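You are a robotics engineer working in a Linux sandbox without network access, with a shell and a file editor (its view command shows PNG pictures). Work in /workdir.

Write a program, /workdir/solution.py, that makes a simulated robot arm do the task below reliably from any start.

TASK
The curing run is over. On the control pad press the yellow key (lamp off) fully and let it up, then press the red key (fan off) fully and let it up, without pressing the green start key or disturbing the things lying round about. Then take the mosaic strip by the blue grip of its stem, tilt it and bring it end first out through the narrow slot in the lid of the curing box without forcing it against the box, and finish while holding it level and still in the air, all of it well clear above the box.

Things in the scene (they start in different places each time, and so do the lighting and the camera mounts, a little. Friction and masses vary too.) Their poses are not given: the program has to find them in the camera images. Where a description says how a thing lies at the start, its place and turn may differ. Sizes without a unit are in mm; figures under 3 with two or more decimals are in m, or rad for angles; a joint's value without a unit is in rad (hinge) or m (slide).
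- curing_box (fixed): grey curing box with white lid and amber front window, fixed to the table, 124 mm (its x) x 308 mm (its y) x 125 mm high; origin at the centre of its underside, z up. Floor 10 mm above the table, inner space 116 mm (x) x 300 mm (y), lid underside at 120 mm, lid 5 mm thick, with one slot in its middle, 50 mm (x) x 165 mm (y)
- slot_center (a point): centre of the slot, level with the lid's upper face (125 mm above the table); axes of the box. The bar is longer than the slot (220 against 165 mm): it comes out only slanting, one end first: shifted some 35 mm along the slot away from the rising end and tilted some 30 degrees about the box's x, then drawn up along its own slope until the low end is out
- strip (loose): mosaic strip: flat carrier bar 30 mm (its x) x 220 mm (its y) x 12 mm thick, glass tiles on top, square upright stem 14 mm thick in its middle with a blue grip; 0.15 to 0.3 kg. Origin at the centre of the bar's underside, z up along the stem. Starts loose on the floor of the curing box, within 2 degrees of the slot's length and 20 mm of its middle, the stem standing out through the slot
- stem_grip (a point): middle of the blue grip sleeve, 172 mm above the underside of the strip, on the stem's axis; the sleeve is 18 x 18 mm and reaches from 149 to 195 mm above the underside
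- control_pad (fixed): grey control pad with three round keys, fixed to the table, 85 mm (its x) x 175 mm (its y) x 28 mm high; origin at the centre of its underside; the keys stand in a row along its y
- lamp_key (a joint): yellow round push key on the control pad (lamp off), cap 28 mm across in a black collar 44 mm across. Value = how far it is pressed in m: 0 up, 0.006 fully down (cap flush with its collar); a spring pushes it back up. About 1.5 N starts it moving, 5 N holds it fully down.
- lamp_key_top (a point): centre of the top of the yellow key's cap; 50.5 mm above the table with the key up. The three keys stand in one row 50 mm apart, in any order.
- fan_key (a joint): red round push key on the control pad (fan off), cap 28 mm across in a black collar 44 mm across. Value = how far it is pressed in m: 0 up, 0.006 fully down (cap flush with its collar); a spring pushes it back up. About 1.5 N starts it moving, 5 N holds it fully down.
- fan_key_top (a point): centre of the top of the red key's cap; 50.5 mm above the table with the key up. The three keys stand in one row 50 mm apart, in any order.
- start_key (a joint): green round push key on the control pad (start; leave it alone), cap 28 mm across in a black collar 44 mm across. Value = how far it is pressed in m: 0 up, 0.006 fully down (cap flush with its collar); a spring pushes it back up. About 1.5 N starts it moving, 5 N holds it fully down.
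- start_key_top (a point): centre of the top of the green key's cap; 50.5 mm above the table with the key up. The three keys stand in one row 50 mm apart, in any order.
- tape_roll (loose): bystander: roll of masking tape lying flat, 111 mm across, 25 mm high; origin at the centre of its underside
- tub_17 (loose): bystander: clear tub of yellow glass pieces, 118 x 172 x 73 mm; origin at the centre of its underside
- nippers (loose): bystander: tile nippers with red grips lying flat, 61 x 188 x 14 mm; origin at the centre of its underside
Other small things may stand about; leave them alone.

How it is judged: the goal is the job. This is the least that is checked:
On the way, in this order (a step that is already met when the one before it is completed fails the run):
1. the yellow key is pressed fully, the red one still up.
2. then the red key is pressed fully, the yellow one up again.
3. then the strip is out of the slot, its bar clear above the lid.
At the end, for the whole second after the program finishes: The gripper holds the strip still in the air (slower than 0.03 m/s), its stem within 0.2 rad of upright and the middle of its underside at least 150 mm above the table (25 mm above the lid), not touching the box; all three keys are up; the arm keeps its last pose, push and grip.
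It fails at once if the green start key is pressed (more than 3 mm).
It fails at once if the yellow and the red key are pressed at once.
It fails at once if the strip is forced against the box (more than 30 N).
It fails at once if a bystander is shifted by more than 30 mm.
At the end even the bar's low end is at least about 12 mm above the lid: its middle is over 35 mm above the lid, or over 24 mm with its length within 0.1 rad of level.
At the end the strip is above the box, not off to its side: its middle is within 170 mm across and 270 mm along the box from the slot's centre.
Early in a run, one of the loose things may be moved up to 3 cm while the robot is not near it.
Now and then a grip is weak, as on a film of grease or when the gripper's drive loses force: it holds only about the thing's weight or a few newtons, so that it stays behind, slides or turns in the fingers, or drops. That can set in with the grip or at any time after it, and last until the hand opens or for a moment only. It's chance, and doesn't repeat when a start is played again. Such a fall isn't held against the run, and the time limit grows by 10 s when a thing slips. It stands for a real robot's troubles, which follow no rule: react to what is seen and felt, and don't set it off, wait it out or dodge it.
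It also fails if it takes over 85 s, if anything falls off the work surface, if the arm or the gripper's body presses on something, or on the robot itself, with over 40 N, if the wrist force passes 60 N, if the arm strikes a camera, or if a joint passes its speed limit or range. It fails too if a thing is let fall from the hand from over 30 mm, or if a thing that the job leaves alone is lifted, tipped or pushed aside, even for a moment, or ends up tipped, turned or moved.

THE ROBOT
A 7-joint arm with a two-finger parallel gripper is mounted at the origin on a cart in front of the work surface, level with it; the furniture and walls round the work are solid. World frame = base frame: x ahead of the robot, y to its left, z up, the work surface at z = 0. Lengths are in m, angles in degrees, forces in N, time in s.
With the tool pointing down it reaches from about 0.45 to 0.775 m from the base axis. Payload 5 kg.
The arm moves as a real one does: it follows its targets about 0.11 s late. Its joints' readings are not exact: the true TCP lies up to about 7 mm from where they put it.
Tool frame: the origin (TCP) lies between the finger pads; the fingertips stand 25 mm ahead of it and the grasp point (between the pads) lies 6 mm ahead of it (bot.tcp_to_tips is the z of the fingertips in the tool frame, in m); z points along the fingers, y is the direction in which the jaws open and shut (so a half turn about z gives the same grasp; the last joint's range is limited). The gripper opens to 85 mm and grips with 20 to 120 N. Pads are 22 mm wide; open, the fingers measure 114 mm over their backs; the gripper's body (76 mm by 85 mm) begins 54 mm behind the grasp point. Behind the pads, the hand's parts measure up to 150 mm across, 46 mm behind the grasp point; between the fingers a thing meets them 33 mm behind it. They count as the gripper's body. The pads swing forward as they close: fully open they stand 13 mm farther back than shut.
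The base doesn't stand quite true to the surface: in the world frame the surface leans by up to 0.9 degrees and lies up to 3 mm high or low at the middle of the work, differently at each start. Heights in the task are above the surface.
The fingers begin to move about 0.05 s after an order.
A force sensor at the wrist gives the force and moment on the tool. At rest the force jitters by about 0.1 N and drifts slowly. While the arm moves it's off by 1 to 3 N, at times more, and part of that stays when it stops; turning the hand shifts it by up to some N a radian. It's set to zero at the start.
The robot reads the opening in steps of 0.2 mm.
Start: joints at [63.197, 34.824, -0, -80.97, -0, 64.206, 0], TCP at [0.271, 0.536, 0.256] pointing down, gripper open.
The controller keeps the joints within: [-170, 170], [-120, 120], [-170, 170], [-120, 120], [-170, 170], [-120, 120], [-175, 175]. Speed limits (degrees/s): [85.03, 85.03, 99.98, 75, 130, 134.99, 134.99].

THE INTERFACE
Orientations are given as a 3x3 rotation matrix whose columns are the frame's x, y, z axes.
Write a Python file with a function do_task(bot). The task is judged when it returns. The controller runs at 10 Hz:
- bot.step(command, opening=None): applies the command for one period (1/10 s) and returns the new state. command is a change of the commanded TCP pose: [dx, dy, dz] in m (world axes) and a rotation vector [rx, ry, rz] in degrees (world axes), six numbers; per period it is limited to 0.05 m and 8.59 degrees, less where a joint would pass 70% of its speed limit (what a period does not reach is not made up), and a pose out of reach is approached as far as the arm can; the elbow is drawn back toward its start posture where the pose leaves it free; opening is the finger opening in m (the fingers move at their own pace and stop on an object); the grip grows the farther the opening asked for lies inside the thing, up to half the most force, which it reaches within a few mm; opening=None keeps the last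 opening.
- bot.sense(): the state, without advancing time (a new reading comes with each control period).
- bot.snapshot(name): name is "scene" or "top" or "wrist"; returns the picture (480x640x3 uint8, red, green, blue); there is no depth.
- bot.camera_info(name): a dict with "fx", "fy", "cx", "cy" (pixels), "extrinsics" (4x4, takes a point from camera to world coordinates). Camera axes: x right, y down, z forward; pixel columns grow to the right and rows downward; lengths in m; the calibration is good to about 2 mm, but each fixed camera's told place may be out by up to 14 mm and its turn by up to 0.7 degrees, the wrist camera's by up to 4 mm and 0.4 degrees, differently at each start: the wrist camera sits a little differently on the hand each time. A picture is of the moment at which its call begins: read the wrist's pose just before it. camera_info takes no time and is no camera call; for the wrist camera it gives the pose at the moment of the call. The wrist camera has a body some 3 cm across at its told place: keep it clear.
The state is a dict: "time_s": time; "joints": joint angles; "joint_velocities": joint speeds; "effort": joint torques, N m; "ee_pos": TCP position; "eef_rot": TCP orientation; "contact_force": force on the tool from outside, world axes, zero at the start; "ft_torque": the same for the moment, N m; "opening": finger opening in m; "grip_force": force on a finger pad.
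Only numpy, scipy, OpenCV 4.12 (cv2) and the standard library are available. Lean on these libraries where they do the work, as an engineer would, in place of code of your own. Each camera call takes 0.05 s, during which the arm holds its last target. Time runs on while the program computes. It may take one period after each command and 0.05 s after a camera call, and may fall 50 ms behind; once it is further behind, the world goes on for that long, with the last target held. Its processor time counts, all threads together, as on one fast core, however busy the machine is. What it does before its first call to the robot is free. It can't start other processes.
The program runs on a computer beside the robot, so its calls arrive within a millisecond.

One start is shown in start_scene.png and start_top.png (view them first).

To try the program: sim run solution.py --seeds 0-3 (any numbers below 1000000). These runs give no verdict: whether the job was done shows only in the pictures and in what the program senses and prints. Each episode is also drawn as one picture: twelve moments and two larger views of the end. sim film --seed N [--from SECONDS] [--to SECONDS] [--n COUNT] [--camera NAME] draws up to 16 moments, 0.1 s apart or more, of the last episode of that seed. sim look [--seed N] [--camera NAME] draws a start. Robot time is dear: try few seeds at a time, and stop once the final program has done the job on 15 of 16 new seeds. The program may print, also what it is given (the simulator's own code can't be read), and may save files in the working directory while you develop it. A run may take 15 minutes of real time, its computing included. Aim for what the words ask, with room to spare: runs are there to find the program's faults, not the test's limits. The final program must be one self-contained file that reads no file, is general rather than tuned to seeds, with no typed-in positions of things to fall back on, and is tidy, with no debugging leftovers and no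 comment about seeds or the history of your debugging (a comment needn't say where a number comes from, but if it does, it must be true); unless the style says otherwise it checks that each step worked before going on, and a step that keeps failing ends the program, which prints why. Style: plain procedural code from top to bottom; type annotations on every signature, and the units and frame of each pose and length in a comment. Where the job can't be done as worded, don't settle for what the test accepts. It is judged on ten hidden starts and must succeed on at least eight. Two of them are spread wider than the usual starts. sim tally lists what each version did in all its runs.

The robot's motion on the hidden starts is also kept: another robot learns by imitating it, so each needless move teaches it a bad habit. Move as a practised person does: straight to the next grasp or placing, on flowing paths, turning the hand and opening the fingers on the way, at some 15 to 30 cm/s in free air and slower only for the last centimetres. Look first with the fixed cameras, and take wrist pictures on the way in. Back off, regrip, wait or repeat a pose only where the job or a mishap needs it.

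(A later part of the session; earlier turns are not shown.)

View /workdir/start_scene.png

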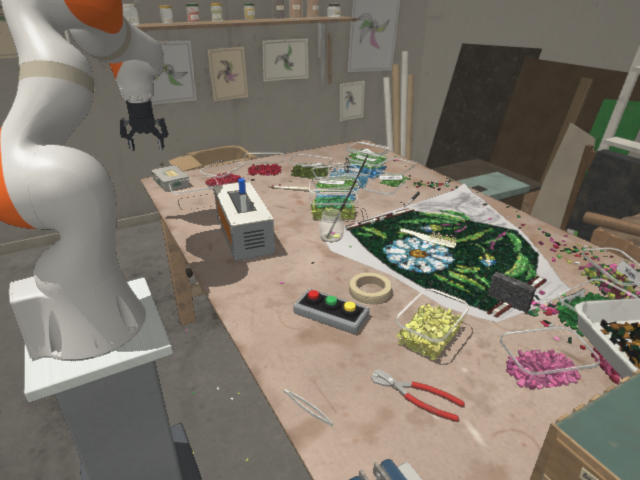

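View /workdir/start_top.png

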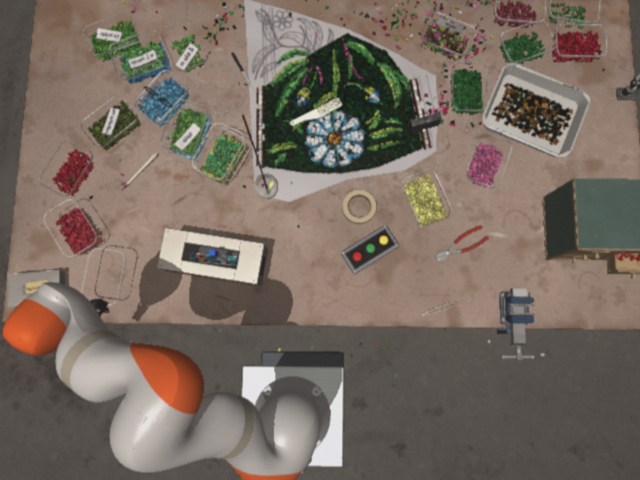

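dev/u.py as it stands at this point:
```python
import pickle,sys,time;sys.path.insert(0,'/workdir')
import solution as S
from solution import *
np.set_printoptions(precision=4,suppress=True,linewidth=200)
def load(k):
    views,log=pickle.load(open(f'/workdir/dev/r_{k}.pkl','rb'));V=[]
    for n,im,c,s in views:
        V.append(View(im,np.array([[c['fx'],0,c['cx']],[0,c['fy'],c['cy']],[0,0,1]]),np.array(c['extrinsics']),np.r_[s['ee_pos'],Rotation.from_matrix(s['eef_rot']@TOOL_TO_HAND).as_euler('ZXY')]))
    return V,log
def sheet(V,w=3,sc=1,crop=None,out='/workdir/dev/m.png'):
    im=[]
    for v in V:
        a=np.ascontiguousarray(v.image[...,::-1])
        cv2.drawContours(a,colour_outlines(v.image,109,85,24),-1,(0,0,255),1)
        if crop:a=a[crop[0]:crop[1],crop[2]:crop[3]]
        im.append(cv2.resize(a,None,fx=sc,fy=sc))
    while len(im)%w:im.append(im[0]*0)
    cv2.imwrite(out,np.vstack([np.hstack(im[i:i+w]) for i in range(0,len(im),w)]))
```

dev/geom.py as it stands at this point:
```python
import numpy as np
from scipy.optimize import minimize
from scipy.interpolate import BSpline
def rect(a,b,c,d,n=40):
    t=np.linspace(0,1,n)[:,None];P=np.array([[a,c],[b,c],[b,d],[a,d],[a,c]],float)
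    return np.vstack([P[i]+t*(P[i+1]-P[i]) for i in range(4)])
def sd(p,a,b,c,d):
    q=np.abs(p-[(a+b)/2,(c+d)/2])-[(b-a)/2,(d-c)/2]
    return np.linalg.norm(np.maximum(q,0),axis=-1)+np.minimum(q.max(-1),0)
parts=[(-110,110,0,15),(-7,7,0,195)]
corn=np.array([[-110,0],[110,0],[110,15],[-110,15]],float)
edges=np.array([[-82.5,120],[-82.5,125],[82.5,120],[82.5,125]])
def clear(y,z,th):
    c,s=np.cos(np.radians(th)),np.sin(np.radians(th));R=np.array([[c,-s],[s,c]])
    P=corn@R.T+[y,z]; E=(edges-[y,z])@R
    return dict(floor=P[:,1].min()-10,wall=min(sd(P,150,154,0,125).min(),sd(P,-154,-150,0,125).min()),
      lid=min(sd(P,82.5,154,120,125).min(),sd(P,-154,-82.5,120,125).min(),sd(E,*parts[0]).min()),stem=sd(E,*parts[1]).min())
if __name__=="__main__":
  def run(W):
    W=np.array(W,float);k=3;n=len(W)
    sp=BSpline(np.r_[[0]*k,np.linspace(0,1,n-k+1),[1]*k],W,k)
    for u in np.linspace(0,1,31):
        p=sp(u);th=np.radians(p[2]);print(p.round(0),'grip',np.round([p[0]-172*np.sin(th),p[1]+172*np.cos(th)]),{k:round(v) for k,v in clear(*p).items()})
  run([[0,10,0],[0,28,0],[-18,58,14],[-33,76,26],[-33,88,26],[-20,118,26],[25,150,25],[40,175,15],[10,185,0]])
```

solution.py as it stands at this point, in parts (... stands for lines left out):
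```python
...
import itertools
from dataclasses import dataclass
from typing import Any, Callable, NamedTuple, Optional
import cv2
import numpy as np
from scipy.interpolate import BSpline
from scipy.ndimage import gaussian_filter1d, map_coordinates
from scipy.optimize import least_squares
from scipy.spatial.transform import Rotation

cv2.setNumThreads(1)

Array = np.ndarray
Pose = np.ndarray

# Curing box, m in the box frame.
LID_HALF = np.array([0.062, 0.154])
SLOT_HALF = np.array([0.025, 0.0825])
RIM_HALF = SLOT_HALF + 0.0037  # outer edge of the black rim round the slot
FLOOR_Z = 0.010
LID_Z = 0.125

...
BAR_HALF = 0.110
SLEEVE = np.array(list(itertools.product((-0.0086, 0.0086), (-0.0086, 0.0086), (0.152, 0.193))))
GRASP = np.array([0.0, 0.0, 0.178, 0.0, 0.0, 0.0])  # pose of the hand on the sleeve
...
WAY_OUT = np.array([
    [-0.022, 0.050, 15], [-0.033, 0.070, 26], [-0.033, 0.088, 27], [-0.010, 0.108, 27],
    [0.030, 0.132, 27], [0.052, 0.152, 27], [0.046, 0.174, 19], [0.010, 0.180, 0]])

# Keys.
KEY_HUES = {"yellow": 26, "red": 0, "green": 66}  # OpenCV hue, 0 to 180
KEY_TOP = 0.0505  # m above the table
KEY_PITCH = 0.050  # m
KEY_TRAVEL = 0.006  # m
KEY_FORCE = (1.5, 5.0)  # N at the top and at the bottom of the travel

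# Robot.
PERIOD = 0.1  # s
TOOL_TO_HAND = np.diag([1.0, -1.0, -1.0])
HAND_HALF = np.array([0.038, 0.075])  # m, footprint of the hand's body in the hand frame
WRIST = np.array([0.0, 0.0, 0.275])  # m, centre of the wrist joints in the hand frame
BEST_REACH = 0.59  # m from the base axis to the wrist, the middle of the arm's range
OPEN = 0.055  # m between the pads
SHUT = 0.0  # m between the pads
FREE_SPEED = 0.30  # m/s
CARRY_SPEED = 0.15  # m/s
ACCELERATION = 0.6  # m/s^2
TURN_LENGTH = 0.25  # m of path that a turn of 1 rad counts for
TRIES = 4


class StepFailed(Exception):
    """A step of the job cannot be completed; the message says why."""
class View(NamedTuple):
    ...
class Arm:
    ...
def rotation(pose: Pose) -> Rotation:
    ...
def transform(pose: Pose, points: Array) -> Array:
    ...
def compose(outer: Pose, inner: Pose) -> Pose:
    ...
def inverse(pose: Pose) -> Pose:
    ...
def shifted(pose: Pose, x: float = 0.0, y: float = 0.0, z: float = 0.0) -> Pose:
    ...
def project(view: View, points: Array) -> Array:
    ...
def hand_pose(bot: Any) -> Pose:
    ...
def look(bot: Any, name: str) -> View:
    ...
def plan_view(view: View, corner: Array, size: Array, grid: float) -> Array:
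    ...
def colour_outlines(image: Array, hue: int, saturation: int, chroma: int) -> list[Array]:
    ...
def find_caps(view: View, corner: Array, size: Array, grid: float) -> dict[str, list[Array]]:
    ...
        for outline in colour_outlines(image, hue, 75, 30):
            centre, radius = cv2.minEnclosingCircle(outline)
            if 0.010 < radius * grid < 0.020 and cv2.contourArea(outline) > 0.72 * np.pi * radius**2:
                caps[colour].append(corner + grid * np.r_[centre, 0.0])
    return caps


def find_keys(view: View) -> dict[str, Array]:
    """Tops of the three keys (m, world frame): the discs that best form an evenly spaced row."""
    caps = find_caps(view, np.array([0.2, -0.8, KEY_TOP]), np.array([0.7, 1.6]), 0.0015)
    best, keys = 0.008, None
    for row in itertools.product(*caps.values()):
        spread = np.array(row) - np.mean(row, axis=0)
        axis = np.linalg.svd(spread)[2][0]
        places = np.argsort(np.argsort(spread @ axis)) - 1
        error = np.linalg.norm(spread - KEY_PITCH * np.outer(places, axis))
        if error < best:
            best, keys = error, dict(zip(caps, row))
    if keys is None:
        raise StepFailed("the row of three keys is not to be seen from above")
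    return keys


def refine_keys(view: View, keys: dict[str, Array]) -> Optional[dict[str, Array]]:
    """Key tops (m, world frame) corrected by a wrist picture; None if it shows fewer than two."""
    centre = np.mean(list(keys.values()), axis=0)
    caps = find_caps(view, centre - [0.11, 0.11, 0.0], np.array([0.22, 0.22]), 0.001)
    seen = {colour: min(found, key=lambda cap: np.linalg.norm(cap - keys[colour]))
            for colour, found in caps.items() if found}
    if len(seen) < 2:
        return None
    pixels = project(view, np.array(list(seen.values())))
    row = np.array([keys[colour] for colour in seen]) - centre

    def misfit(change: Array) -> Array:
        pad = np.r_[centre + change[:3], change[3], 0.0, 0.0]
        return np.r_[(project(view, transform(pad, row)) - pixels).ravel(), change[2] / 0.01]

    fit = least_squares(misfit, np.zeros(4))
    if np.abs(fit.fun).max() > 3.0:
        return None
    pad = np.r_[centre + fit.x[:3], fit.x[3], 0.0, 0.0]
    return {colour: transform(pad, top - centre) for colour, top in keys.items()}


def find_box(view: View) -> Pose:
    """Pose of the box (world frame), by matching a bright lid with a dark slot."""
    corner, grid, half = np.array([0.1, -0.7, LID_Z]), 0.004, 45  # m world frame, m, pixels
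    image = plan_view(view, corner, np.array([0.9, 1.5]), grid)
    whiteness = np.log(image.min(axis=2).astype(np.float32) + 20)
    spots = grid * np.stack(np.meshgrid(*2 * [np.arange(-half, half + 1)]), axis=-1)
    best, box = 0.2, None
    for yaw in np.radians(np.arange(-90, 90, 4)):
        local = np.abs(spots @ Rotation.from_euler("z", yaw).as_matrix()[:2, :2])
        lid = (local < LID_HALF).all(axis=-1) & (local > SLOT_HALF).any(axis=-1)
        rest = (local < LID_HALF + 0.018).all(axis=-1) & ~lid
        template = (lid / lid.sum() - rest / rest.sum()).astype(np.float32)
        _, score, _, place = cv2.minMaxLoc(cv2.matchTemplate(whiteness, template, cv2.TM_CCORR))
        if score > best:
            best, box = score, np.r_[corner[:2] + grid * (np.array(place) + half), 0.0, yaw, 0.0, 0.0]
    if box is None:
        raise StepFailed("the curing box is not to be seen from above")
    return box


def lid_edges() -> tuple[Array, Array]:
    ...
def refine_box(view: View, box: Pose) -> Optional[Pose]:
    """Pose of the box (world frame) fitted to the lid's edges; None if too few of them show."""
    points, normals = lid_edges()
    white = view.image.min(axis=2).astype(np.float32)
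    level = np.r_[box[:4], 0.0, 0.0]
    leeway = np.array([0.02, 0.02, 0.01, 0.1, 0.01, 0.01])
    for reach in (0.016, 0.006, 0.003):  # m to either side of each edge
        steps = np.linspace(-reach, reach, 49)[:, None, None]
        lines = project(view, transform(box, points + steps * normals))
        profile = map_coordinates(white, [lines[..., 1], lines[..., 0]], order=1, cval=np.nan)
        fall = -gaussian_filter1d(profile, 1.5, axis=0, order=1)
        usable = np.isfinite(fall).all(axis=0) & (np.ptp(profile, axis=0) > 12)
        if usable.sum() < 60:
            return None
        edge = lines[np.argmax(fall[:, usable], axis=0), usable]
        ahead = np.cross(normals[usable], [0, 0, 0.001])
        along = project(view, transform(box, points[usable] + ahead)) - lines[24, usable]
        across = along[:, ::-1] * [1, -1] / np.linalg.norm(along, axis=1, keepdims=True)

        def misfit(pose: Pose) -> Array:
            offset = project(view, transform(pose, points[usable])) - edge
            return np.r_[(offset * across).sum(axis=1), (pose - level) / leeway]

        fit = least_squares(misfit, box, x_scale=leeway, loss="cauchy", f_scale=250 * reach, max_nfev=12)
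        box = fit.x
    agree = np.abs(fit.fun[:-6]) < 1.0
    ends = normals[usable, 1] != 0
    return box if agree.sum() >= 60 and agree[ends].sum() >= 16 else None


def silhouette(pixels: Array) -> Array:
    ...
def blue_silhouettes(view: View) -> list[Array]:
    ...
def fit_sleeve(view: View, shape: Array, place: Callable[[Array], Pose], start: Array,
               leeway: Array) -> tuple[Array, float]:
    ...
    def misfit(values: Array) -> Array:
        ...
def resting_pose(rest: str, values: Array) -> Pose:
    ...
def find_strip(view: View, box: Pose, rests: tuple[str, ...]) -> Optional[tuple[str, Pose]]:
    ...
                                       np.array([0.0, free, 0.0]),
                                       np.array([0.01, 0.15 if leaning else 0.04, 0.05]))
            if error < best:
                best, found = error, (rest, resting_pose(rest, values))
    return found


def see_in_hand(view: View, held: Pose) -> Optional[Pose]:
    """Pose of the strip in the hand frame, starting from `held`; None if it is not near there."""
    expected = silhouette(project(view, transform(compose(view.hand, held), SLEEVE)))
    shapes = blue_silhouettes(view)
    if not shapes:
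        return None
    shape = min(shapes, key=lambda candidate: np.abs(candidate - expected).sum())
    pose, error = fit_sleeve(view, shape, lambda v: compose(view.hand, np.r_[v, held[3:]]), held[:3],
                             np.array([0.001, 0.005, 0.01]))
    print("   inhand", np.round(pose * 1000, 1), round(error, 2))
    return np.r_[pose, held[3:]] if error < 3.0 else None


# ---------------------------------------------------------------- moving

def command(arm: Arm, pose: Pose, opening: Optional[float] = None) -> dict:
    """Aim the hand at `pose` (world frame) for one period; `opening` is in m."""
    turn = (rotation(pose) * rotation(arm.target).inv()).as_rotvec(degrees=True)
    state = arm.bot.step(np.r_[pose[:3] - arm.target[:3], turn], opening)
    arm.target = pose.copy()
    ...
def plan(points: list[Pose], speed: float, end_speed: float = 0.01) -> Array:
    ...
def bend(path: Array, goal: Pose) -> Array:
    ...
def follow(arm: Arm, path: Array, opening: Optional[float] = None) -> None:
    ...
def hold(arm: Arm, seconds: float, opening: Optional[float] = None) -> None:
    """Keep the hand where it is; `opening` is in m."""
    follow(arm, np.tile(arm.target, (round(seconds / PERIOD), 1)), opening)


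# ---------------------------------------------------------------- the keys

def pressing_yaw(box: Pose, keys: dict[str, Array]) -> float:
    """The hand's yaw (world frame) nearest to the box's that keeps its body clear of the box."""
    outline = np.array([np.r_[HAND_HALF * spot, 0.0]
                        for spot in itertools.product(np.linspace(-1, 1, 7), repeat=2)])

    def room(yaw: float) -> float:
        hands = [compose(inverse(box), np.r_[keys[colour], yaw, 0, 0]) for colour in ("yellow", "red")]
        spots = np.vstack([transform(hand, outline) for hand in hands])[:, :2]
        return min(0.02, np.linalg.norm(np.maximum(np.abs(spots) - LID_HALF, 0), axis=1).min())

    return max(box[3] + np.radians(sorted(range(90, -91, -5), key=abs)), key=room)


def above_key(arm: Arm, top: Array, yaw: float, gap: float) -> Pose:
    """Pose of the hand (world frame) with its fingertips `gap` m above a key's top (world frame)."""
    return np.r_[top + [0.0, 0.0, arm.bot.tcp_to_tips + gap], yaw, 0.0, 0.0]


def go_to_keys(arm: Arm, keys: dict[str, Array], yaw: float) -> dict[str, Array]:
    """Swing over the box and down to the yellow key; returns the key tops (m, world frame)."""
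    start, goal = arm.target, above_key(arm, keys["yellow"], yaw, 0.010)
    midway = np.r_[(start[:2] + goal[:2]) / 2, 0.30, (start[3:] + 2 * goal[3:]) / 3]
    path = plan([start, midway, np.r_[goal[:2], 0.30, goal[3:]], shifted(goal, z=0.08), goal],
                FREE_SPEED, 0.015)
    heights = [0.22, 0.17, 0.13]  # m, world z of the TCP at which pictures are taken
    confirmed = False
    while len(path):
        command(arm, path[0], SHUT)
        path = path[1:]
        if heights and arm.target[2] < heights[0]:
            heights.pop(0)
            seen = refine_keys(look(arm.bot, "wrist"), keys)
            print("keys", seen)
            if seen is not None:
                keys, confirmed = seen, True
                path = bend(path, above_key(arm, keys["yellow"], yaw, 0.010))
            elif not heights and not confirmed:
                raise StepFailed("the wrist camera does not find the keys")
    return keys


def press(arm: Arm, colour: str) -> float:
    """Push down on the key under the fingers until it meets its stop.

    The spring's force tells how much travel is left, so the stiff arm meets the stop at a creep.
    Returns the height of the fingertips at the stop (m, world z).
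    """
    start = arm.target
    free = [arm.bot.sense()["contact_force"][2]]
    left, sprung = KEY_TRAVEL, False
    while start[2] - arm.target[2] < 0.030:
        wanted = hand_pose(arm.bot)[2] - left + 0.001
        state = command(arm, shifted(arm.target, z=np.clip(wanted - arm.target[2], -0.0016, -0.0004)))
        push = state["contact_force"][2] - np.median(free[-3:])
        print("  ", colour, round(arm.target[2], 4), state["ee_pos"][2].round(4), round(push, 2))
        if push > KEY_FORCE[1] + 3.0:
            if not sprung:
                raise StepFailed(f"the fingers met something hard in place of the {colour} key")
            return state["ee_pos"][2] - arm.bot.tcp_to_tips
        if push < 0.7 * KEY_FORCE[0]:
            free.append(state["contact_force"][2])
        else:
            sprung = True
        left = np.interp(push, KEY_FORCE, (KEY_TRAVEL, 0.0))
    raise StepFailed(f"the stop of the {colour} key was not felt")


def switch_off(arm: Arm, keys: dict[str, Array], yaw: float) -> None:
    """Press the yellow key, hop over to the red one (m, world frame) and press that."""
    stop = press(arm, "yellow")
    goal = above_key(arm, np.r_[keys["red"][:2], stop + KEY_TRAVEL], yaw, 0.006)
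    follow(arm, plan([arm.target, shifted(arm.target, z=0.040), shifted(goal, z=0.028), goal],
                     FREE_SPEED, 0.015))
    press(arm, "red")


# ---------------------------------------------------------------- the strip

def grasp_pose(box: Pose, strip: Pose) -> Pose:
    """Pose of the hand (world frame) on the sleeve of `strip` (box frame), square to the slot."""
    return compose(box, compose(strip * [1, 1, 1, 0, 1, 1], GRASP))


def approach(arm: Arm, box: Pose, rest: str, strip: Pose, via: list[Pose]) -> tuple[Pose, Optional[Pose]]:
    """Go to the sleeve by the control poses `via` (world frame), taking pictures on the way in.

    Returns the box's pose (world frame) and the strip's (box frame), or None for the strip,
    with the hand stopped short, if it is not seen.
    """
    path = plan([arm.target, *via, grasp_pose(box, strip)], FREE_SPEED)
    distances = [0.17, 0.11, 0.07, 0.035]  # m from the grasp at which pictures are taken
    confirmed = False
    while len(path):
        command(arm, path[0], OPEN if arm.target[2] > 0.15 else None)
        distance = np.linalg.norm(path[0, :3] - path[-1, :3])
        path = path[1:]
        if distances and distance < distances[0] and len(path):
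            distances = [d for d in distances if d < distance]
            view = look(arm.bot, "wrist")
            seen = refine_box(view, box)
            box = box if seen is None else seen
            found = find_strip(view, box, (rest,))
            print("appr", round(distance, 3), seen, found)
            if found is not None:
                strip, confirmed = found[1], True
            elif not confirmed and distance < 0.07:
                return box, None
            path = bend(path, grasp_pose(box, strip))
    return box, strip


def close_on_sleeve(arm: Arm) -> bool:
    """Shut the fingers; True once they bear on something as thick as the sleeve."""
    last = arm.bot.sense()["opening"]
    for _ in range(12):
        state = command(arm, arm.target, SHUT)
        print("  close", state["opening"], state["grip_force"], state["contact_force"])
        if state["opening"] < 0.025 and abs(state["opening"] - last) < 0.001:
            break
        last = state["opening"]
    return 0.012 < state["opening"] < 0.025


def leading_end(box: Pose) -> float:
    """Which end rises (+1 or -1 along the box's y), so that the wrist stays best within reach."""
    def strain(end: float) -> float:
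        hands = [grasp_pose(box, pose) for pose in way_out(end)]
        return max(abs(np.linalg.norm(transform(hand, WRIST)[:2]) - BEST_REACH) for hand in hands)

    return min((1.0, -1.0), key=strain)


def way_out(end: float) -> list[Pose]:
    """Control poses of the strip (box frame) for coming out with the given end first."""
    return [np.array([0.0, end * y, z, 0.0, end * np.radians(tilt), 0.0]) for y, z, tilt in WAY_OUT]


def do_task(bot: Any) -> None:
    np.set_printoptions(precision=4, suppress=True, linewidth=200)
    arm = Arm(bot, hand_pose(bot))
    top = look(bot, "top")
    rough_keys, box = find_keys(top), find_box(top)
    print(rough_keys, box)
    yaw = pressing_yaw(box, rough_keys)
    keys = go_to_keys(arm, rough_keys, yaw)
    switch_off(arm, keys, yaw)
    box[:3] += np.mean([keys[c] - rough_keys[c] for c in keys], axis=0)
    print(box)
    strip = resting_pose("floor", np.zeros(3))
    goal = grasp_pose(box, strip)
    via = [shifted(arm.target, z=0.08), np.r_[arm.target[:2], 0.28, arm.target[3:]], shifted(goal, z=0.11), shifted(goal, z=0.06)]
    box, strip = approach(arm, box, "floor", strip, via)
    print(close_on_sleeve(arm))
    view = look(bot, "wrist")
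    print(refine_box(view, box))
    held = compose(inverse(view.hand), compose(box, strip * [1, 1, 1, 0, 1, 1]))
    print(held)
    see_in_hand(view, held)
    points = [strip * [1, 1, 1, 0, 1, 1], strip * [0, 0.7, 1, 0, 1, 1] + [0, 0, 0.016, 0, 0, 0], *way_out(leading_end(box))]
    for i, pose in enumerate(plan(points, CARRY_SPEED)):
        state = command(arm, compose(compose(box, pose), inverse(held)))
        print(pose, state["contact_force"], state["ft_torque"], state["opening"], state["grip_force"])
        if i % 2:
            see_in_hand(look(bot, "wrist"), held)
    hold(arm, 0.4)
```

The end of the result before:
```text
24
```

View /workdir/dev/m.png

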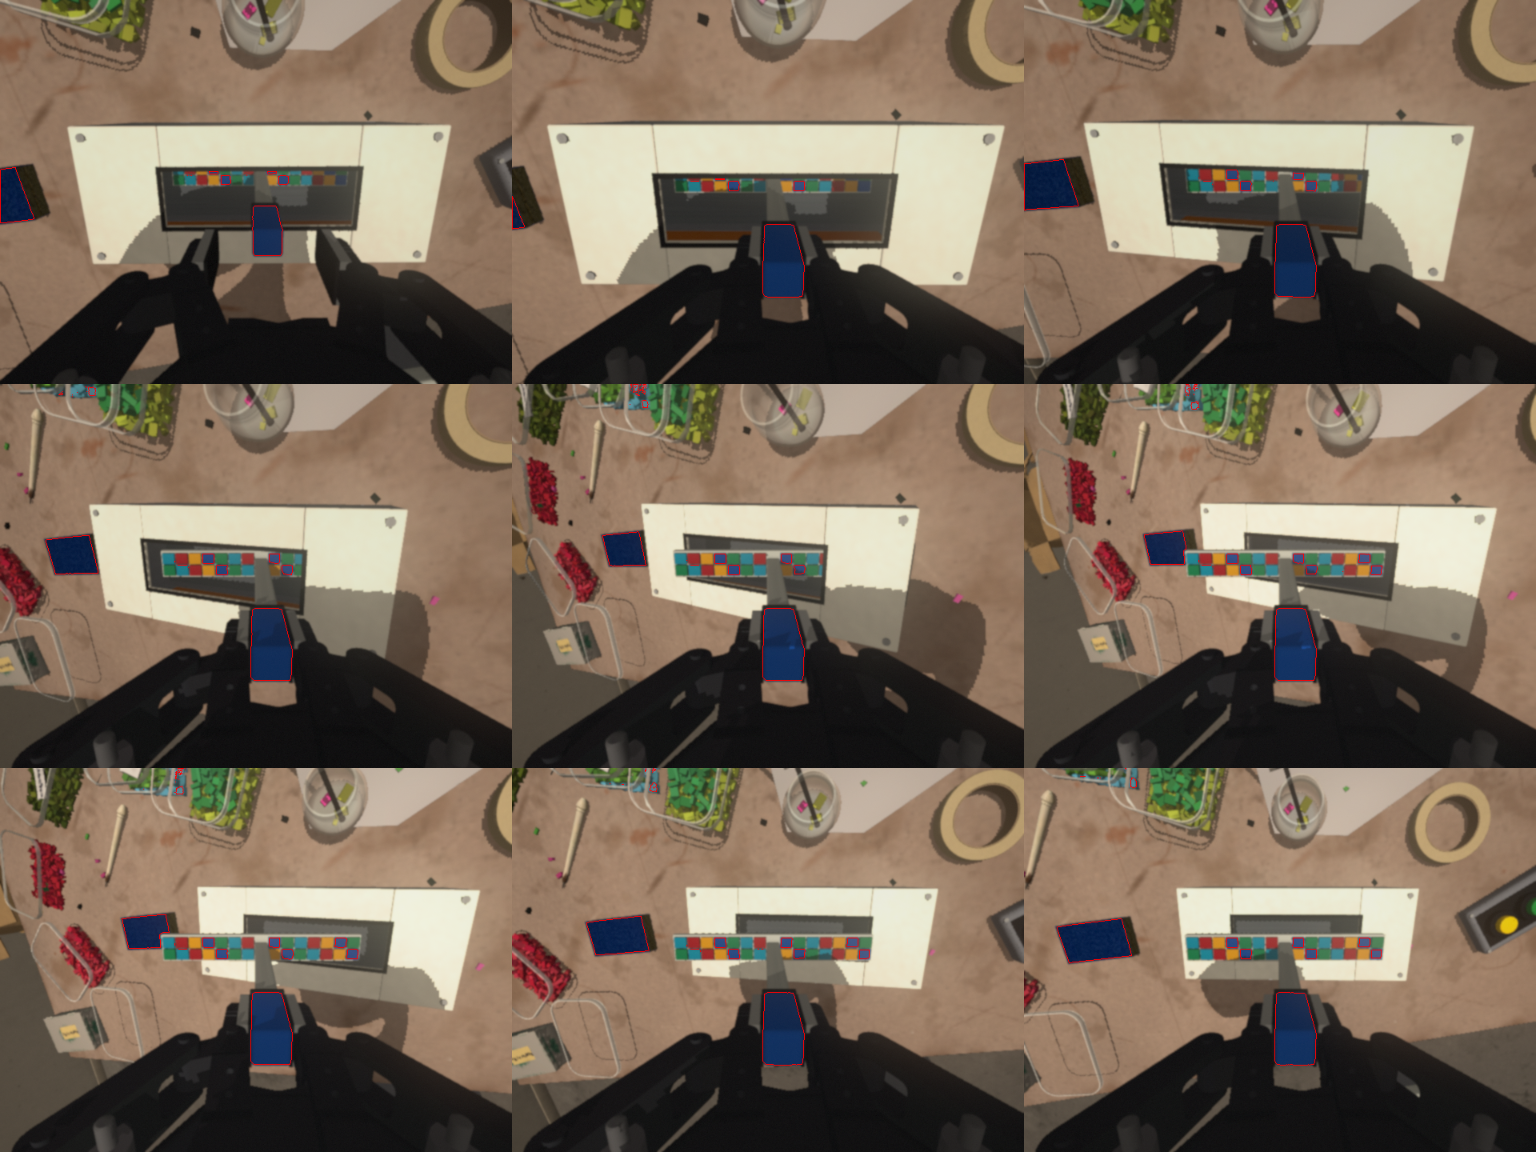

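```bash
cd /workdir; python3 - <<'E'
s=open('solution.py').read()
a=s.index('def see_in_hand'); b=s.index('# ---------------------------------------------------------------- moving')
s=s[:a]+'''def see_in_hand(view: View, held: Pose) -> Optional[Pose]:
    """Pose of the strip (hand frame), followed on from `held`; None if it is not in the fingers."""
    expected = silhouette(project(view, transform(compose(view.hand, held), SLEEVE)))
    shapes = blue_silhouettes(view)
    if not shapes:
        return None
    shape = min(shapes, key=lambda candidate: np.abs(candidate - expected).sum())
    change, error = fit_sleeve(view, shape, lambda v: compose(view.hand, compose(v, held)),
                               np.zeros(6), np.array([0.0003, 0.003, 0.01, 0.01, 0.02, 0.02]))
    return compose(change, held) if error < 3.0 else None


'''+s[b:]
a=s.index('def above_key')
s=s[:a]+'''def above_key(arm: Arm, top: Array, yaw: float, gap: float) -> Pose:
    """Pose of the hand (world frame) with its fingertips `gap` m above a key's top (world frame)."""
    return np.r_[top + [0.0, 0.0, arm.bot.tcp_to_tips + gap], yaw, 0.0, 0.0]


def swing_to_key(start: Pose, goal: Pose) -> list[Pose]:
    """Control poses (world frame) of an arc round the base, over the stem and down to `goal`."""
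    outwards = start[:2] / np.linalg.norm(start[:2]) + goal[:2] / np.linalg.norm(goal[:2])
    midway = np.r_[BEST_REACH * outwards / np.linalg.norm(outwards), TRAVEL_Z, goal[3:]]
    return [midway, np.r_[goal[:2], TRAVEL_Z, goal[3:]], shifted(goal, z=0.08)]


def descend_to_key(arm: Arm, keys: Keys, colour: str, yaw: float, via: list[Pose]) -> Keys:
    """Go to just above a key by the control poses `via` (world frame), looking on the way down.

    Returns the corrected key tops (m, world frame).
    """
    path = plan([arm.target, *via, above_key(arm, keys[colour], yaw, KEY_GAP)], FREE_SPEED, PRESS_SPEED)
    heights = [0.23, 0.18, 0.14]  # m, world z of the TCP at which pictures are taken
    confirmed = False
    while len(path):
        sinking = path[0, 2] < arm.target[2]
        command(arm, path[0], SHUT)
        path = path[1:]
        if sinking and heights and arm.target[2] < heights[0]:
            heights.pop(0)
            seen = refine_keys(look(arm.bot, "wrist"), keys)
            if seen is not None:
                keys, confirmed = seen, True
                path = bend(path, above_key(arm, keys[colour], yaw, KEY_GAP))
            elif not heights and not confirmed:
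                raise StepFailed("the wrist camera does not find the keys")
    return keys


def press(arm: Arm) -> Optional[float]:
    """Push the key under the fingers down to its stop.

    The spring's force tells how much travel is left, so the stiff arm meets the stop at a creep.
    Returns the fingertips' height at the stop (m, world z), or None unless both the spring and
    the stop were felt.
    """
    lowest = arm.target[2] - 2 * KEY_GAP - KEY_TRAVEL
    unloaded = [arm.bot.sense()["contact_force"][2]]
    left, sprung = KEY_TRAVEL, 0
    while arm.target[2] > lowest:
        wanted = hand_pose(arm.bot)[2] - left + 0.001 - arm.target[2]
        step = np.clip(wanted, -PRESS_SPEED * PERIOD, -CREEP_SPEED * PERIOD)
        state = command(arm, shifted(arm.target, z=step))
        push = state["contact_force"][2] - np.median(unloaded[-3:])
        if push > KEY_FORCE[1] + 3.0:
            return state["ee_pos"][2] - arm.bot.tcp_to_tips if sprung >= 2 else None
        if push < 0.7 * KEY_FORCE[0]:
            unloaded.append(state["contact_force"][2])
        else:
            sprung += 1
        left = np.interp(push, KEY_FORCE, (KEY_TRAVEL, 0.0))
    return None


def press_key(arm: Arm, keys: Keys, colour: str, yaw: float) -> float:
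    """Press the key under the fingers; after a miss, look again from above and retry.

    Returns the height of the key's top when it is up (m, world z).
    """
    for attempt in range(TRIES):
        if attempt:
            keys = descend_to_key(arm, keys, colour, yaw, 2 * [shifted(arm.target, z=0.18)])
        stop = press(arm)
        if stop is not None:
            print(f"{colour} key pressed to its stop")
            return stop + KEY_TRAVEL
    follow(arm, plan([arm.target, shifted(arm.target, z=0.05)], FREE_SPEED))
    raise StepFailed(f"the {colour} key could not be pressed to its stop")


def hop_to_key(arm: Arm, top: Array, yaw: float) -> None:
    """Let the pressed key up and arc over the row to just above another top (m, world frame)."""
    goal = above_key(arm, top, yaw, KEY_GAP / 2)
    follow(arm, plan([arm.target, shifted(arm.target, z=0.040), shifted(goal, z=0.028), goal],
                     FREE_SPEED, PRESS_SPEED))


# ---------------------------------------------------------------- taking hold of the strip

def squared(strip: Pose) -> Pose:
    """The strip's pose (box frame) once the jaws have turned it parallel to the slot."""
    return np.r_[strip[:3], 0.0, strip[4:]]


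def grasp_pose(box: Pose, strip: Pose) -> Pose:
    """Pose of the hand (world frame) on the sleeve of `strip` (box frame)."""
    return compose(box, compose(squared(strip), GRASP))


def way_in(start: Pose, goal: Pose) -> list[Pose]:
    """Control poses (world frame) that bring the open hand down on the sleeve along the stem."""
    offset = compose(inverse(goal), start)
    if np.linalg.norm(offset[:2]) < 0.012 and np.linalg.norm(offset[3:]) < 0.15:
        return []
    rise = max(0.0, 0.10 - offset[2])  # m
    return [shifted(start, z=0.4 * rise), shifted(start, z=rise), shifted(goal, z=0.11), shifted(goal, z=0.06)]


def approach(arm: Arm, box: Pose, rest: str, strip: Pose, confirmed: bool) -> tuple[Pose, Optional[Pose]]:
    """Bring the open hand round the sleeve, correcting the aim with pictures on the way in.

    Takes and returns the poses of the box (world frame) and the strip (box frame). Unless the
    strip's pose is `confirmed` or a picture confirms it, the hand stops short and gives None.
    """
    goal = grasp_pose(box, strip)
    path = plan([arm.target, *way_in(arm.target, goal), goal], FREE_SPEED)
    distances = [0.18, 0.13, 0.09, 0.04]  # m from the grasp at which pictures are taken
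    while len(path):
        command(arm, path[0], OPEN if arm.target[2] > LID_Z else None)
        distance = np.linalg.norm(path[0, :3] - path[-1, :3])
        path = path[1:]
        if distances and distance < distances[0] and len(path) > 2:
            distances = [d for d in distances if d < distance]
            view = look(arm.bot, "wrist")
            seen = refine_box(view, box)
            found = None if seen is None else find_strip(view, seen, (rest,))
            if found is not None:
                box, strip, confirmed = seen, found[1], True
                path = bend(path, grasp_pose(box, strip))
            elif not confirmed and len(distances) <= 1:
                return box, None
    return box, strip


def locate_strip(arm: Arm, box: Pose) -> tuple[Pose, str, Pose]:
    """Find the strip once it lies still, from where the hand is or else from above the box.

    Returns the box's pose (world frame), how the strip rests, and its pose (box frame).
    """
    for y in (None, 0.0, 0.08, -0.08):  # m, box frame
        if y is not None:
            lookout = shifted(box, y=y, z=0.38)
            follow(arm, plan([arm.target, np.r_[arm.target[:2], lookout[2], arm.target[3:]], lookout],
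                             FREE_SPEED), OPEN)
        last = None
        for _ in range(5):
            hold(arm, 0.2)
            view = look(arm.bot, "wrist")
            seen = refine_box(view, box)
            box = box if seen is None else seen
            found = find_strip(view, box, ("floor", "lid", "leaning"))
            if found and last and np.linalg.norm(found[1][:3] - last[1][:3]) < 0.002:
                return box, *found
            last = found
    raise StepFailed("the strip is not standing in or on the box, so it cannot be taken by its grip")


def grip(arm: Arm, box: Pose, strip: Pose) -> Optional[Pose]:
    """Shut the fingers on the sleeve of `strip` (box frame; `box` is in the world frame).

    Returns the strip's pose in the hand frame, or None if the hold is not sound.
    """
    for _ in range(7):
        state = command(arm, arm.target, SHUT)
        if state["grip_force"] > FIRM_GRIP:
            break
    if state["grip_force"] < FIRM_GRIP or not SLEEVE_OPENING[0] < state["opening"] < SLEEVE_OPENING[1]:
        return None
    view = look(arm.bot, "wrist")
    return see_in_hand(view, compose(inverse(view.hand), compose(box, squared(strip))))


# ---------------------------------------------------------------- carrying the strip

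def slot_pose(end: float, y: float, z: float, tilt: float) -> Pose:
    """Pose of the strip (box frame) from y and z in m and tilt in degrees, mirrored by `end`."""
    return np.array([0.0, end * y, z, 0.0, end * np.radians(tilt), 0.0])


def rising_end(box: Pose, rest: str, strip: Pose) -> float:
    """The end of the strip (box frame) that comes out first: +1 or -1 along the box's y.

    A leaning strip has its own; otherwise it is the one that keeps the wrist best within reach.
    """
    def strain(end: float) -> float:
        wrists = [transform(grasp_pose(box, slot_pose(end, *row)), WRIST) for row in WAY_OUT]
        return max(abs(np.linalg.norm(wrist[:2]) - BEST_REACH) for wrist in wrists)

    return float(np.sign(strip[4])) if rest == "leaning" else min((1.0, -1.0), key=strain)


def way_out(rest: str, strip: Pose, end: float) -> list[Pose]:
    """Control poses of the strip (box frame) from where it rests to level above the lid."""
    if rest == "lid":
        return [strip, np.r_[strip[:2], WAY_OUT[-1, 1], 0.0, 0.0, 0.0]]
    if rest == "floor":
        lifted = np.array([0.0, 0.7 * strip[1], strip[2] + 0.016, 0.0, 0.0, 0.0])
    else:
        lifted = shifted(strip, z=0.020) * [0, 1, 1, 0, 0.9, 0]
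    return [strip, lifted] + [slot_pose(end, *row) for row in WAY_OUT if row[1] > lifted[2] + 0.015]


def way_down(strip: Pose, end: float) -> list[Pose]:
    """Control poses of the strip (box frame) to the nearer rest: back on the floor, or on the lid."""
    y, z, tilt = end * strip[1], strip[2], np.degrees(end * strip[4])
    if z < 0.110 and y < 0.010 or z < WAY_OUT[0, 1]:
        rows = [row for row in WAY_OUT[::-1] if row[1] < z - 0.005]
        y = -0.010 if rows else np.clip(y, -0.025, 0.025)
        rows += [(y, min(max(z, FLOOR_Z), FLOOR_Z + 0.016), 0), (y, FLOOR_Z + 0.002, 0)]
    elif tilt > 10:
        rows = [row for row in WAY_OUT[:-1] if row[1] > z + 0.005 and row[2] < tilt + 5]
        rows += [(0.010, LID_Z + 0.040, 0), (0.0, LID_Z + 0.020, 0), (0.0, LID_Z + 0.002, 0)]
    else:
        rows = [(0.0, max(z - 0.010, LID_Z + 0.005), 0), (0.0, LID_Z + 0.002, 0)]
    return [strip] + [slot_pose(end, *row) for row in rows]


def moved(before: Pose, after: Pose) -> tuple[float, float]:
    """How far the sleeve has slid (m) and turned (rad) between two strip poses (hand frame)."""
    change = compose(after, inverse(before))
    return float(np.linalg.norm(change[:3])), float(np.linalg.norm(change[3:]))


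def carry(arm: Arm, box: Pose, held: Pose, path: Array, may_slip: bool) -> tuple[Optional[str], Pose]:
    """Move the strip along `path` (box frame), making up for small slips seen in the fingers.

    Stops at any mishap, or with `may_slip` only at a drop or a contact. Returns the mishap or
    None, and the strip's latest pose in the hand frame (`held` at the start).
    """
    gripped, slipping, weak = held, may_slip, 0
    unloaded = arm.bot.sense()["contact_force"]
    for index, pose in enumerate(path):
        state = command(arm, compose(compose(box, pose), inverse(held)))
        weak = weak + 1 if state["grip_force"] < FIRM_GRIP else 0
        if state["opening"] < SLEEVE_OPENING[0]:
            return "dropped", held
        if index > 2 and np.linalg.norm(state["contact_force"] - unloaded) > CONTACT_FORCE:
            return "touched the box", held
        if index <= 2:
            unloaded = state["contact_force"]
        if index % 2 == 1 or slipping or weak:
            seen = see_in_hand(look(arm.bot, "wrist"), held)
            if seen is not None and np.any(np.greater(moved(held, seen), SEEN_SLIP)):
                held, slipping = seen, True
            loose = seen is None or weak > 2 or np.any(np.greater(moved(gripped, held), MOST_SLIP))
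            if loose and not may_slip:
                return "slipped", held
    return None, held


def held_still(arm: Arm, held: Pose) -> bool:
    """Whether the strip, at `held` (hand frame), keeps its place in a firm grip as the arm settles."""
    hold(arm, 0.1)
    first = see_in_hand(look(arm.bot, "wrist"), held)
    hold(arm, 0.2)
    second = see_in_hand(look(arm.bot, "wrist"), held)
    if first is None or second is None or arm.bot.sense()["grip_force"] < FIRM_GRIP:
        return False
    return bool(np.all(np.less(moved(first, second), SEEN_SLIP)))


def draw_out(arm: Arm, box: Pose, rest: str, strip: Pose, held: Pose) -> bool:
    """Bring the strip out and hold it level; after a mishap, set it down and return False.

    `box` is in the world frame, `strip` in the box frame and `held` in the hand frame.
    """
    def strip_now(in_hand: Pose) -> Pose:
        return compose(inverse(box), compose(arm.target, in_hand))

    end = rising_end(box, rest, strip)
    mishap, held = carry(arm, box, held, plan(way_out(rest, strip_now(held), end), CARRY_SPEED), False)
    if mishap is None and held_still(arm, held):
        return True
    print(f"the strip {mishap or 'slipped'}")
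    if arm.bot.sense()["opening"] > SLEEVE_OPENING[0]:
        carry(arm, box, held, plan(way_down(strip_now(held), end), CARRY_SPEED), True)
        hold(arm, 0.1)
    return False


def fetch_strip(arm: Arm, box: Pose) -> None:
    """Take the strip out of the box (rough pose, world frame), gripping afresh after a mishap."""
    rest, strip = "floor", resting_pose("floor", np.zeros(3))
    for attempt in range(TRIES):
        if attempt:
            hold(arm, 0.1, OPEN)
            box, rest, strip = locate_strip(arm, box)
        box, strip = approach(arm, box, rest, strip, confirmed=attempt > 0)
        held = None if strip is None else grip(arm, box, strip)
        if held is None:
            print("no sound hold on the sleeve")
        elif draw_out(arm, box, rest, strip, held):
            print("the strip is held level above the box")
            return
    raise StepFailed(f"the strip could not be brought out in {TRIES} tries")


# ---------------------------------------------------------------- the job

def do_task(bot: Any) -> None:
    arm = Arm(bot, hand_pose(bot))
    try:
        top = look(bot, "top")
        rough_keys, box = find_keys(top), find_box(top)

        yaw = pressing_yaw(box, rough_keys)
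        swing = swing_to_key(arm.target, above_key(arm, rough_keys["yellow"], yaw, KEY_GAP))
        keys = descend_to_key(arm, rough_keys, "yellow", yaw, swing)
        key_height = press_key(arm, keys, "yellow", yaw)
        hop_to_key(arm, np.r_[keys["red"][:2], key_height], yaw)
        press_key(arm, keys, "red", yaw)

        # The top camera is off by nearly the same at the box as it was at the keys.
        box[:3] += np.mean([keys[colour] - rough_keys[colour] for colour in keys], axis=0)
        fetch_strip(arm, box)
    except StepFailed as reason:
        print(f"stopped: {reason}")
'''
s=s.replace('''Pose = np.ndarray
''','''Pose = np.ndarray
Keys = dict[str, np.ndarray]  # centre of each key's top by colour, m in the world frame
''').replace('keys: dict[str, Array]','keys: Keys').replace('-> dict[str, Array]:','-> Keys:').replace('Optional[dict[str, Array]]','Optional[Keys]')
s=s.replace('''KEY_FORCE = (1.5, 5.0)  # N at the top and at the bottom of the travel
''','''KEY_FORCE = (1.5, 5.0)  # N at the top and at the bottom of the travel
KEY_GAP = 0.012  # m above a key at which the fingers start to feel for it
''')
s=s.replace('''ACCELERATION = 0.6''','''PRESS_SPEED = 0.016  # m/s
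CREEP_SPEED = 0.004  # m/s
TRAVEL_Z = 0.30  # m, world z of the TCP when it passes over the stem
ACCELERATION = 0.6''')
s=s.replace('''TRIES = 4
''','''
# Checks.
SLEEVE_OPENING = (0.012, 0.025)  # m between the pads when they are on the sleeve
FIRM_GRIP = 15.0  # N on a pad
CONTACT_FORCE = 9.0  # N of change at the wrist that means the strip is touching something
SEEN_SLIP = (0.0015, 0.025)  # m and rad in the fingers that the wrist camera can tell from noise
MOST_SLIP = (0.010, 0.06)  # m and rad in the fingers beyond which the strip is gripped afresh
TRIES = 5
''')
s=s.replace("for reach in (0.016, 0.006, 0.003):","for reach in (0.024, 0.012, 0.006, 0.003):").replace("np.arange(-90, 90, 4)","np.arange(-90, 90, 3)")
open('solution.py','w').write(s)
E
cd dev; cat > t4.py <<'E'
from u import *
import geom
def cl(P,end=1):
    c=[geom.clear(p[1]*1e3,p[2]*1e3,np.degrees(p[4])) for p in P]
    return {k:round(min(x[k] for x in c),1) for k in c[0]}
print('out')
for y in (-.04,-.02,0,.02,.04):
    P=plan(way_out('floor',resting_pose('floor',[0,y,0]),1),.15);print(y,len(P),cl(P[2:]))
for t in (32,36,40,45,50,56):
    s=resting_pose('leaning',[0,np.radians(t),0]);P=plan(way_out('leaning',s,1),.15);print(t,s,len(P),cl(P[:1]),cl(P[2:]))
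print('down')
P=plan(way_out('floor',resting_pose('floor',[0,0,0]),1),.15)
for p in P:
    D=plan(way_down(p,1),.15);print(p[[1,2,4]],len(D),D[-1][1:3],cl(D[:max(1,len(D)-6)]))
s=resting_pose('leaning',[0,np.radians(48),0])
for p in plan(way_out('leaning',s,1),.15)[:8]:
    D=plan(way_down(p,1),.15);print(p[[1,2,4]],len(D),D[-1][1:3],cl(D[:max(1,len(D)-6)]))
V,_=load('309174');b=np.array([0.5689,0.1486,0.0011,-0.2031,0,0]);rng=np.random.default_rng(0)
for r in (.01,.02,.025,.03):
    ok=0;t=time.process_time()
    for i in range(40):
        a=rng.uniform(0,7);bb=refine_box(V[4+i%2],b+[r*np.cos(a),r*np.sin(a),rng.uniform(-.006,.006),rng.uniform(-.04,.04),0,0])
        ok+= 0 if bb is None else (1 if np.linalg.norm(bb[:3]-b[:3])<.005 else 1000)
    print(r,ok,(time.process_time()-t)/40)
h=np.array([0,0,-.178,0,0,0.]);h=see_in_hand(V[8],h);print(h)
for v in V[9:]:print(np.array(moved(h,see_in_hand(v,h))),end='')
E
python3 t4.py
```

```text
out
-0.04 31 {'floor': np.float64(11.6), 'wall': np.float64(9.8), 'lid': np.float64(14.4), 'stem': np.float64(17.1)}
-0.02 31 {'floor': np.float64(11.8), 'wall': np.float64(12.3), 'lid': np.float64(14.3), 'stem': np.float64(16.9)}
0 31 {'floor': np.float64(11.8), 'wall': np.float64(12.2), 'lid': np.float64(14.1), 'stem': np.float64(17.1)}
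0.02 31 {'floor': np.float64(11.7), 'wall': np.float64(12.1), 'lid': np.float64(13.6), 'stem': np.float64(16.6)}
0.04 32 {'floor': np.float64(10.9), 'wall': np.float64(12.2), 'lid': np.float64(13.5), 'stem': np.float64(16.9)}
32 [ 0.     -0.0083  0.0683  0.      0.5585  0.    ] 22 {'floor': np.float64(2.6), 'wall': np.float64(39.0), 'lid': np.float64(1.6), 'stem': np.float64(26.5)} {'floor': np.float64(24.0), 'wall': np.float64(32.1), 'lid': np.float64(14.0), 'stem': np.float64(34.2)}
36 [0.     0.0132 0.0747 0.     0.6283 0.    ] 22 {'floor': np.float64(2.5), 'wall': np.float64(51.1), 'lid': np.float64(1.6), 'stem': np.float64(41.5)} {'floor': np.float64(21.7), 'wall': np.float64(45.7), 'lid': np.float64(13.5), 'stem': np.float64(41.5)}
40 [0.     0.0297 0.0807 0.     0.6981 0.    ] 20 {'floor': np.float64(2.4), 'wall': np.float64(46.0), 'lid': np.float64(1.7), 'stem': np.float64(51.4)} {'floor': np.float64(22.8), 'wall': np.float64(52.9), 'lid': np.float64(12.5), 'stem': np.float64(41.4)}
45 [0.     0.0453 0.0878 0.     0.7854 0.    ] 21 {'floor': np.float64(2.1), 'wall': np.float64(49.8), 'lid': np.float64(1.6), 'stem': np.float64(42.4)} {'floor': np.float64(19.0), 'wall': np.float64(56.0), 'lid': np.float64(11.6), 'stem': np.float64(40.7)}
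50 [0.     0.0567 0.0943 0.     0.8727 0.    ] 22 {'floor': np.float64(1.9), 'wall': np.float64(59.0), 'lid': np.float64(1.6), 'stem': np.float64(29.7)} {'floor': np.float64(16.3), 'wall': np.float64(62.6), 'lid': np.float64(11.2), 'stem': np.float64(32.9)}
56 [0.     0.0664 0.1012 0.     0.9774 0.    ] 24 {'floor': np.float64(1.5), 'wall': np.float64(71.5), 'lid': np.float64(1.5), 'stem': np.float64(18.1)} {'floor': np.float64(13.0), 'wall': np.float64(62.6), 'lid': np.float64(10.5), 'stem': np.float64(22.9)}
down
[-0.0001  0.0129  0.0015] 1 [-0.0001  0.012 ] {'floor': np.float64(2.0), 'wall': np.float64(39.9), 'lid': np.float64(93.0), 'stem': np.float64(75.4)}
[-0.0015  0.0201  0.0178] 5 [-0.0015  0.012 ] {'floor': np.float64(8.5), 'wall': np.float64(38.4), 'lid': np.float64(84.3), 'stem': np.float64(72.9)}
[-0.0049  0.0284  0.059 ] 7 [-0.0049  0.012 ] {'floor': np.float64(12.5), 'wall': np.float64(34.5), 'lid': np.float64(71.5), 'stem': np.float64(65.7)}
[-0.0089  0.0351  0.1085] 8 [-0.0089  0.012 ] {'floor': np.float64(13.4), 'wall': np.float64(30.1), 'lid': np.float64(59.9), 'stem': np.float64(57.2)}
[-0.013   0.0407  0.16  ] 9 [-0.013  0.012] {'floor': np.float64(13.3), 'wall': np.float64(25.9), 'lid': np.float64(48.9), 'stem': np.float64(48.9)}
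[-0.0171  0.0458  0.2123] 10 [-0.0171  0.012 ] {'floor': np.float64(12.6), 'wall': np.float64(21.9), 'lid': np.float64(38.2), 'stem': np.float64(40.9)}
[-0.021   0.0509  0.2649] 11 [-0.021  0.012] {'floor': np.float64(11.9), 'wall': np.float64(18.0), 'lid': np.float64(27.7), 'stem': np.float64(33.5)}
[-0.0247  0.0561  0.3175] 12 [-0.01   0.012] {'floor': np.float64(11.1), 'wall': np.float64(16.4), 'lid': np.float64(18.4), 'stem': np.float64(27.3)}
[-0.028   0.0619  0.3697] 13 [-0.01   0.012] {'floor': np.float64(11.1), 'wall': np.float64(14.3), 'lid': np.float64(13.9), 'stem': np.float64(21.8)}
[-0.0309  0.0688  0.4198] 13 [-0.01   0.012] {'floor': np.float64(11.6), 'wall': np.float64(12.8), 'lid': np.float64(13.9), 'stem': np.float64(18.0)}
[-0.0324  0.0772  0.4545] 14 [-0.01   0.012] {'floor': np.float64(11.9), 'wall': np.float64(12.1), 'lid': np.float64(14.4), 'stem': np.float64(16.2)}
[-0.0304  0.086   0.4671] 15 [-0.01   0.012] {'floor': np.float64(12.0), 'wall': np.float64(13.3), 'lid': np.float64(13.8), 'stem': np.float64(18.3)}
[-0.0224  0.0965  0.4707] 16 [-0.01   0.012] {'floor': np.float64(11.9), 'wall': np.float64(12.4), 'lid': np.float64(14.0), 'stem': np.float64(17.8)}
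[-0.0112  0.1058  0.4712] 17 [-0.01   0.012] {'floor': np.float64(11.9), 'wall': np.float64(12.6), 'lid': np.float64(14.0), 'stem': np.float64(17.7)}
[0.0009 0.1141 0.4712] 20 [0.    0.127] {'floor': np.float64(55.7), 'wall': np.float64(46.9), 'lid': np.float64(21.2), 'stem': np.float64(41.4)}
[0.0132 0.1221 0.4712] 19 [0.    0.127] {'floor': np.float64(63.6), 'wall': np.float64(46.9), 'lid': np.float64(21.2), 'stem': np.float64(41.4)}
[0.0253 0.1302 0.4712] 18 [0.    0.127] {'floor': np.float64(72.1), 'wall': np.float64(46.6), 'lid': np.float64(20.1), 'stem': np.float64(42.4)}
[0.0369 0.1391 0.4696] 17 [0.    0.127] {'floor': np.float64(81.3), 'wall': np.float64(46.7), 'lid': np.float64(20.1), 'stem': np.float64(40.7)}
[0.0442 0.1478 0.4567] 16 [0.    0.127] {'floor': np.float64(91.8), 'wall': np.float64(45.8), 'lid': np.float64(18.4), 'stem': np.float64(42.1)}
[0.0473 0.1565 0.4265] 15 [0.    0.127] {'floor': np.float64(103.5), 'wall': np.float64(46.3), 'lid': np.float64(20.0), 'stem': np.float64(46.2)}
[0.0462 0.1636 0.3799] 14 [0.    0.127] {'floor': np.float64(115.4), 'wall': np.float64(46.5), 'lid': np.float64(21.4), 'stem': np.float64(52.3)}
[0.0425 0.1684 0.3266] 13 [0.    0.127] {'floor': np.float64(125.3), 'wall': np.float64(47.0), 'lid': np.float64(22.0), 'stem': np.float64(57.6)}
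[0.0379 0.1716 0.2726] 12 [0.    0.127] {'floor': np.float64(132.8), 'wall': np.float64(46.0), 'lid': np.float64(22.1), 'stem': np.float64(61.9)}
[0.0328 0.1741 0.2187] 11 [0.    0.127] {'floor': np.float64(140.9), 'wall': np.float64(47.0), 'lid': np.float64(26.7), 'stem': np.float64(66.6)}
[0.0274 0.176  0.1648] 10 [0.    0.127] {'floor': np.float64(144.6), 'wall': np.float64(51.1), 'lid': np.float64(29.6), 'stem': np.float64(71.6)}
[0.0219 0.1775 0.1114] 10 [0.    0.127] {'floor': np.float64(143.9), 'wall': np.float64(49.1), 'lid': np.float64(28.9), 'stem': np.float64(76.2)}
[0.0171 0.1787 0.0658] 9 [0.    0.127] {'floor': np.float64(149.3), 'wall': np.float64(52.1), 'lid': np.float64(34.3), 'stem': np.float64(79.8)}
[0.0141 0.1793 0.0378] 9 [0.    0.127] {'floor': np.float64(148.6), 'wall': np.float64(51.2), 'lid': np.float64(33.6), 'stem': np.float64(80.3)}
[0.0126 0.1795 0.0237] 9 [0.    0.127] {'floor': np.float64(148.4), 'wall': np.float64(50.8), 'lid': np.float64(33.4), 'stem': np.float64(80.4)}
[0.0113 0.1798 0.0119] 9 [0.    0.127] {'floor': np.float64(148.2), 'wall': np.float64(50.7), 'lid': np.float64(33.2), 'stem': np.float64(80.6)}
[0.01 0.18 0.  ] 9 [0.    0.127] {'floor': np.float64(148.3), 'wall': np.float64(50.6), 'lid': np.float64(33.3), 'stem': np.float64(80.8)}
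[0.0512 0.093  0.8296] 27 [0.    0.127] {'floor': np.float64(3.7), 'wall': np.float64(47.2), 'lid': np.float64(3.2), 'stem': np.float64(36.1)}
[0.0475 0.0967 0.8041] 27 [0.    0.127] {'floor': np.float64(9.2), 'wall': np.float64(46.7), 'lid': np.float64(7.1), 'stem': np.float64(37.2)}
[0.0428 0.1025 0.76  ] 26 [0.    0.127] {'floor': np.float64(18.1), 'wall': np.float64(46.9), 'lid': np.float64(12.3), 'stem': np.float64(39.1)}
[0.0392 0.1085 0.71  ] 22 [0.    0.127] {'floor': np.float64(29.0), 'wall': np.float64(46.4), 'lid': np.float64(16.4), 'stem': np.float64(38.8)}
[0.0367 0.1144 0.6586] 21 [0.    0.127] {'floor': np.float64(39.1), 'wall': np.float64(46.5), 'lid': np.float64(20.2), 'stem': np.float64(40.5)}
[0.0354 0.1204 0.6067] 20 [0.    0.127] {'floor': np.float64(49.6), 'wall': np.float64(46.6), 'lid': np.float64(21.1), 'stem': np.float64(41.6)}
[0.0353 0.1268 0.5553] 19 [0.    0.127] {'floor': np.float64(60.6), 'wall': np.float64(46.9), 'lid': np.float64(21.2), 'stem': np.float64(41.4)}
[0.0372 0.1343 0.5071] 17 [0.    0.127] {'floor': np.float64(73.5), 'wall': np.float64(47.1), 'lid': np.float64(20.2), 'stem': np.float64(39.1)}
0.01 40 0.01970590665
0.02 40 0.020621593875000004
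0.025 36 0.022710775699999998
0.03 20 0.024249081650000004
[-0.0008  0.0046 -0.1771  0.0019  0.015   0.0047]
[0.     0.0025][0.     0.0025][0.0001 0.0044][0.0002 0.0049][0.0002 0.0049][0.0002 0.0065][0.0002 0.0059][0.0002 0.0055][0.0002 0.0055][0.0001 0.0048][0.0002 0.0059][0.0002 0.0049][0.0001 0.0054][0.     0.0038][0.     0.0065]
```

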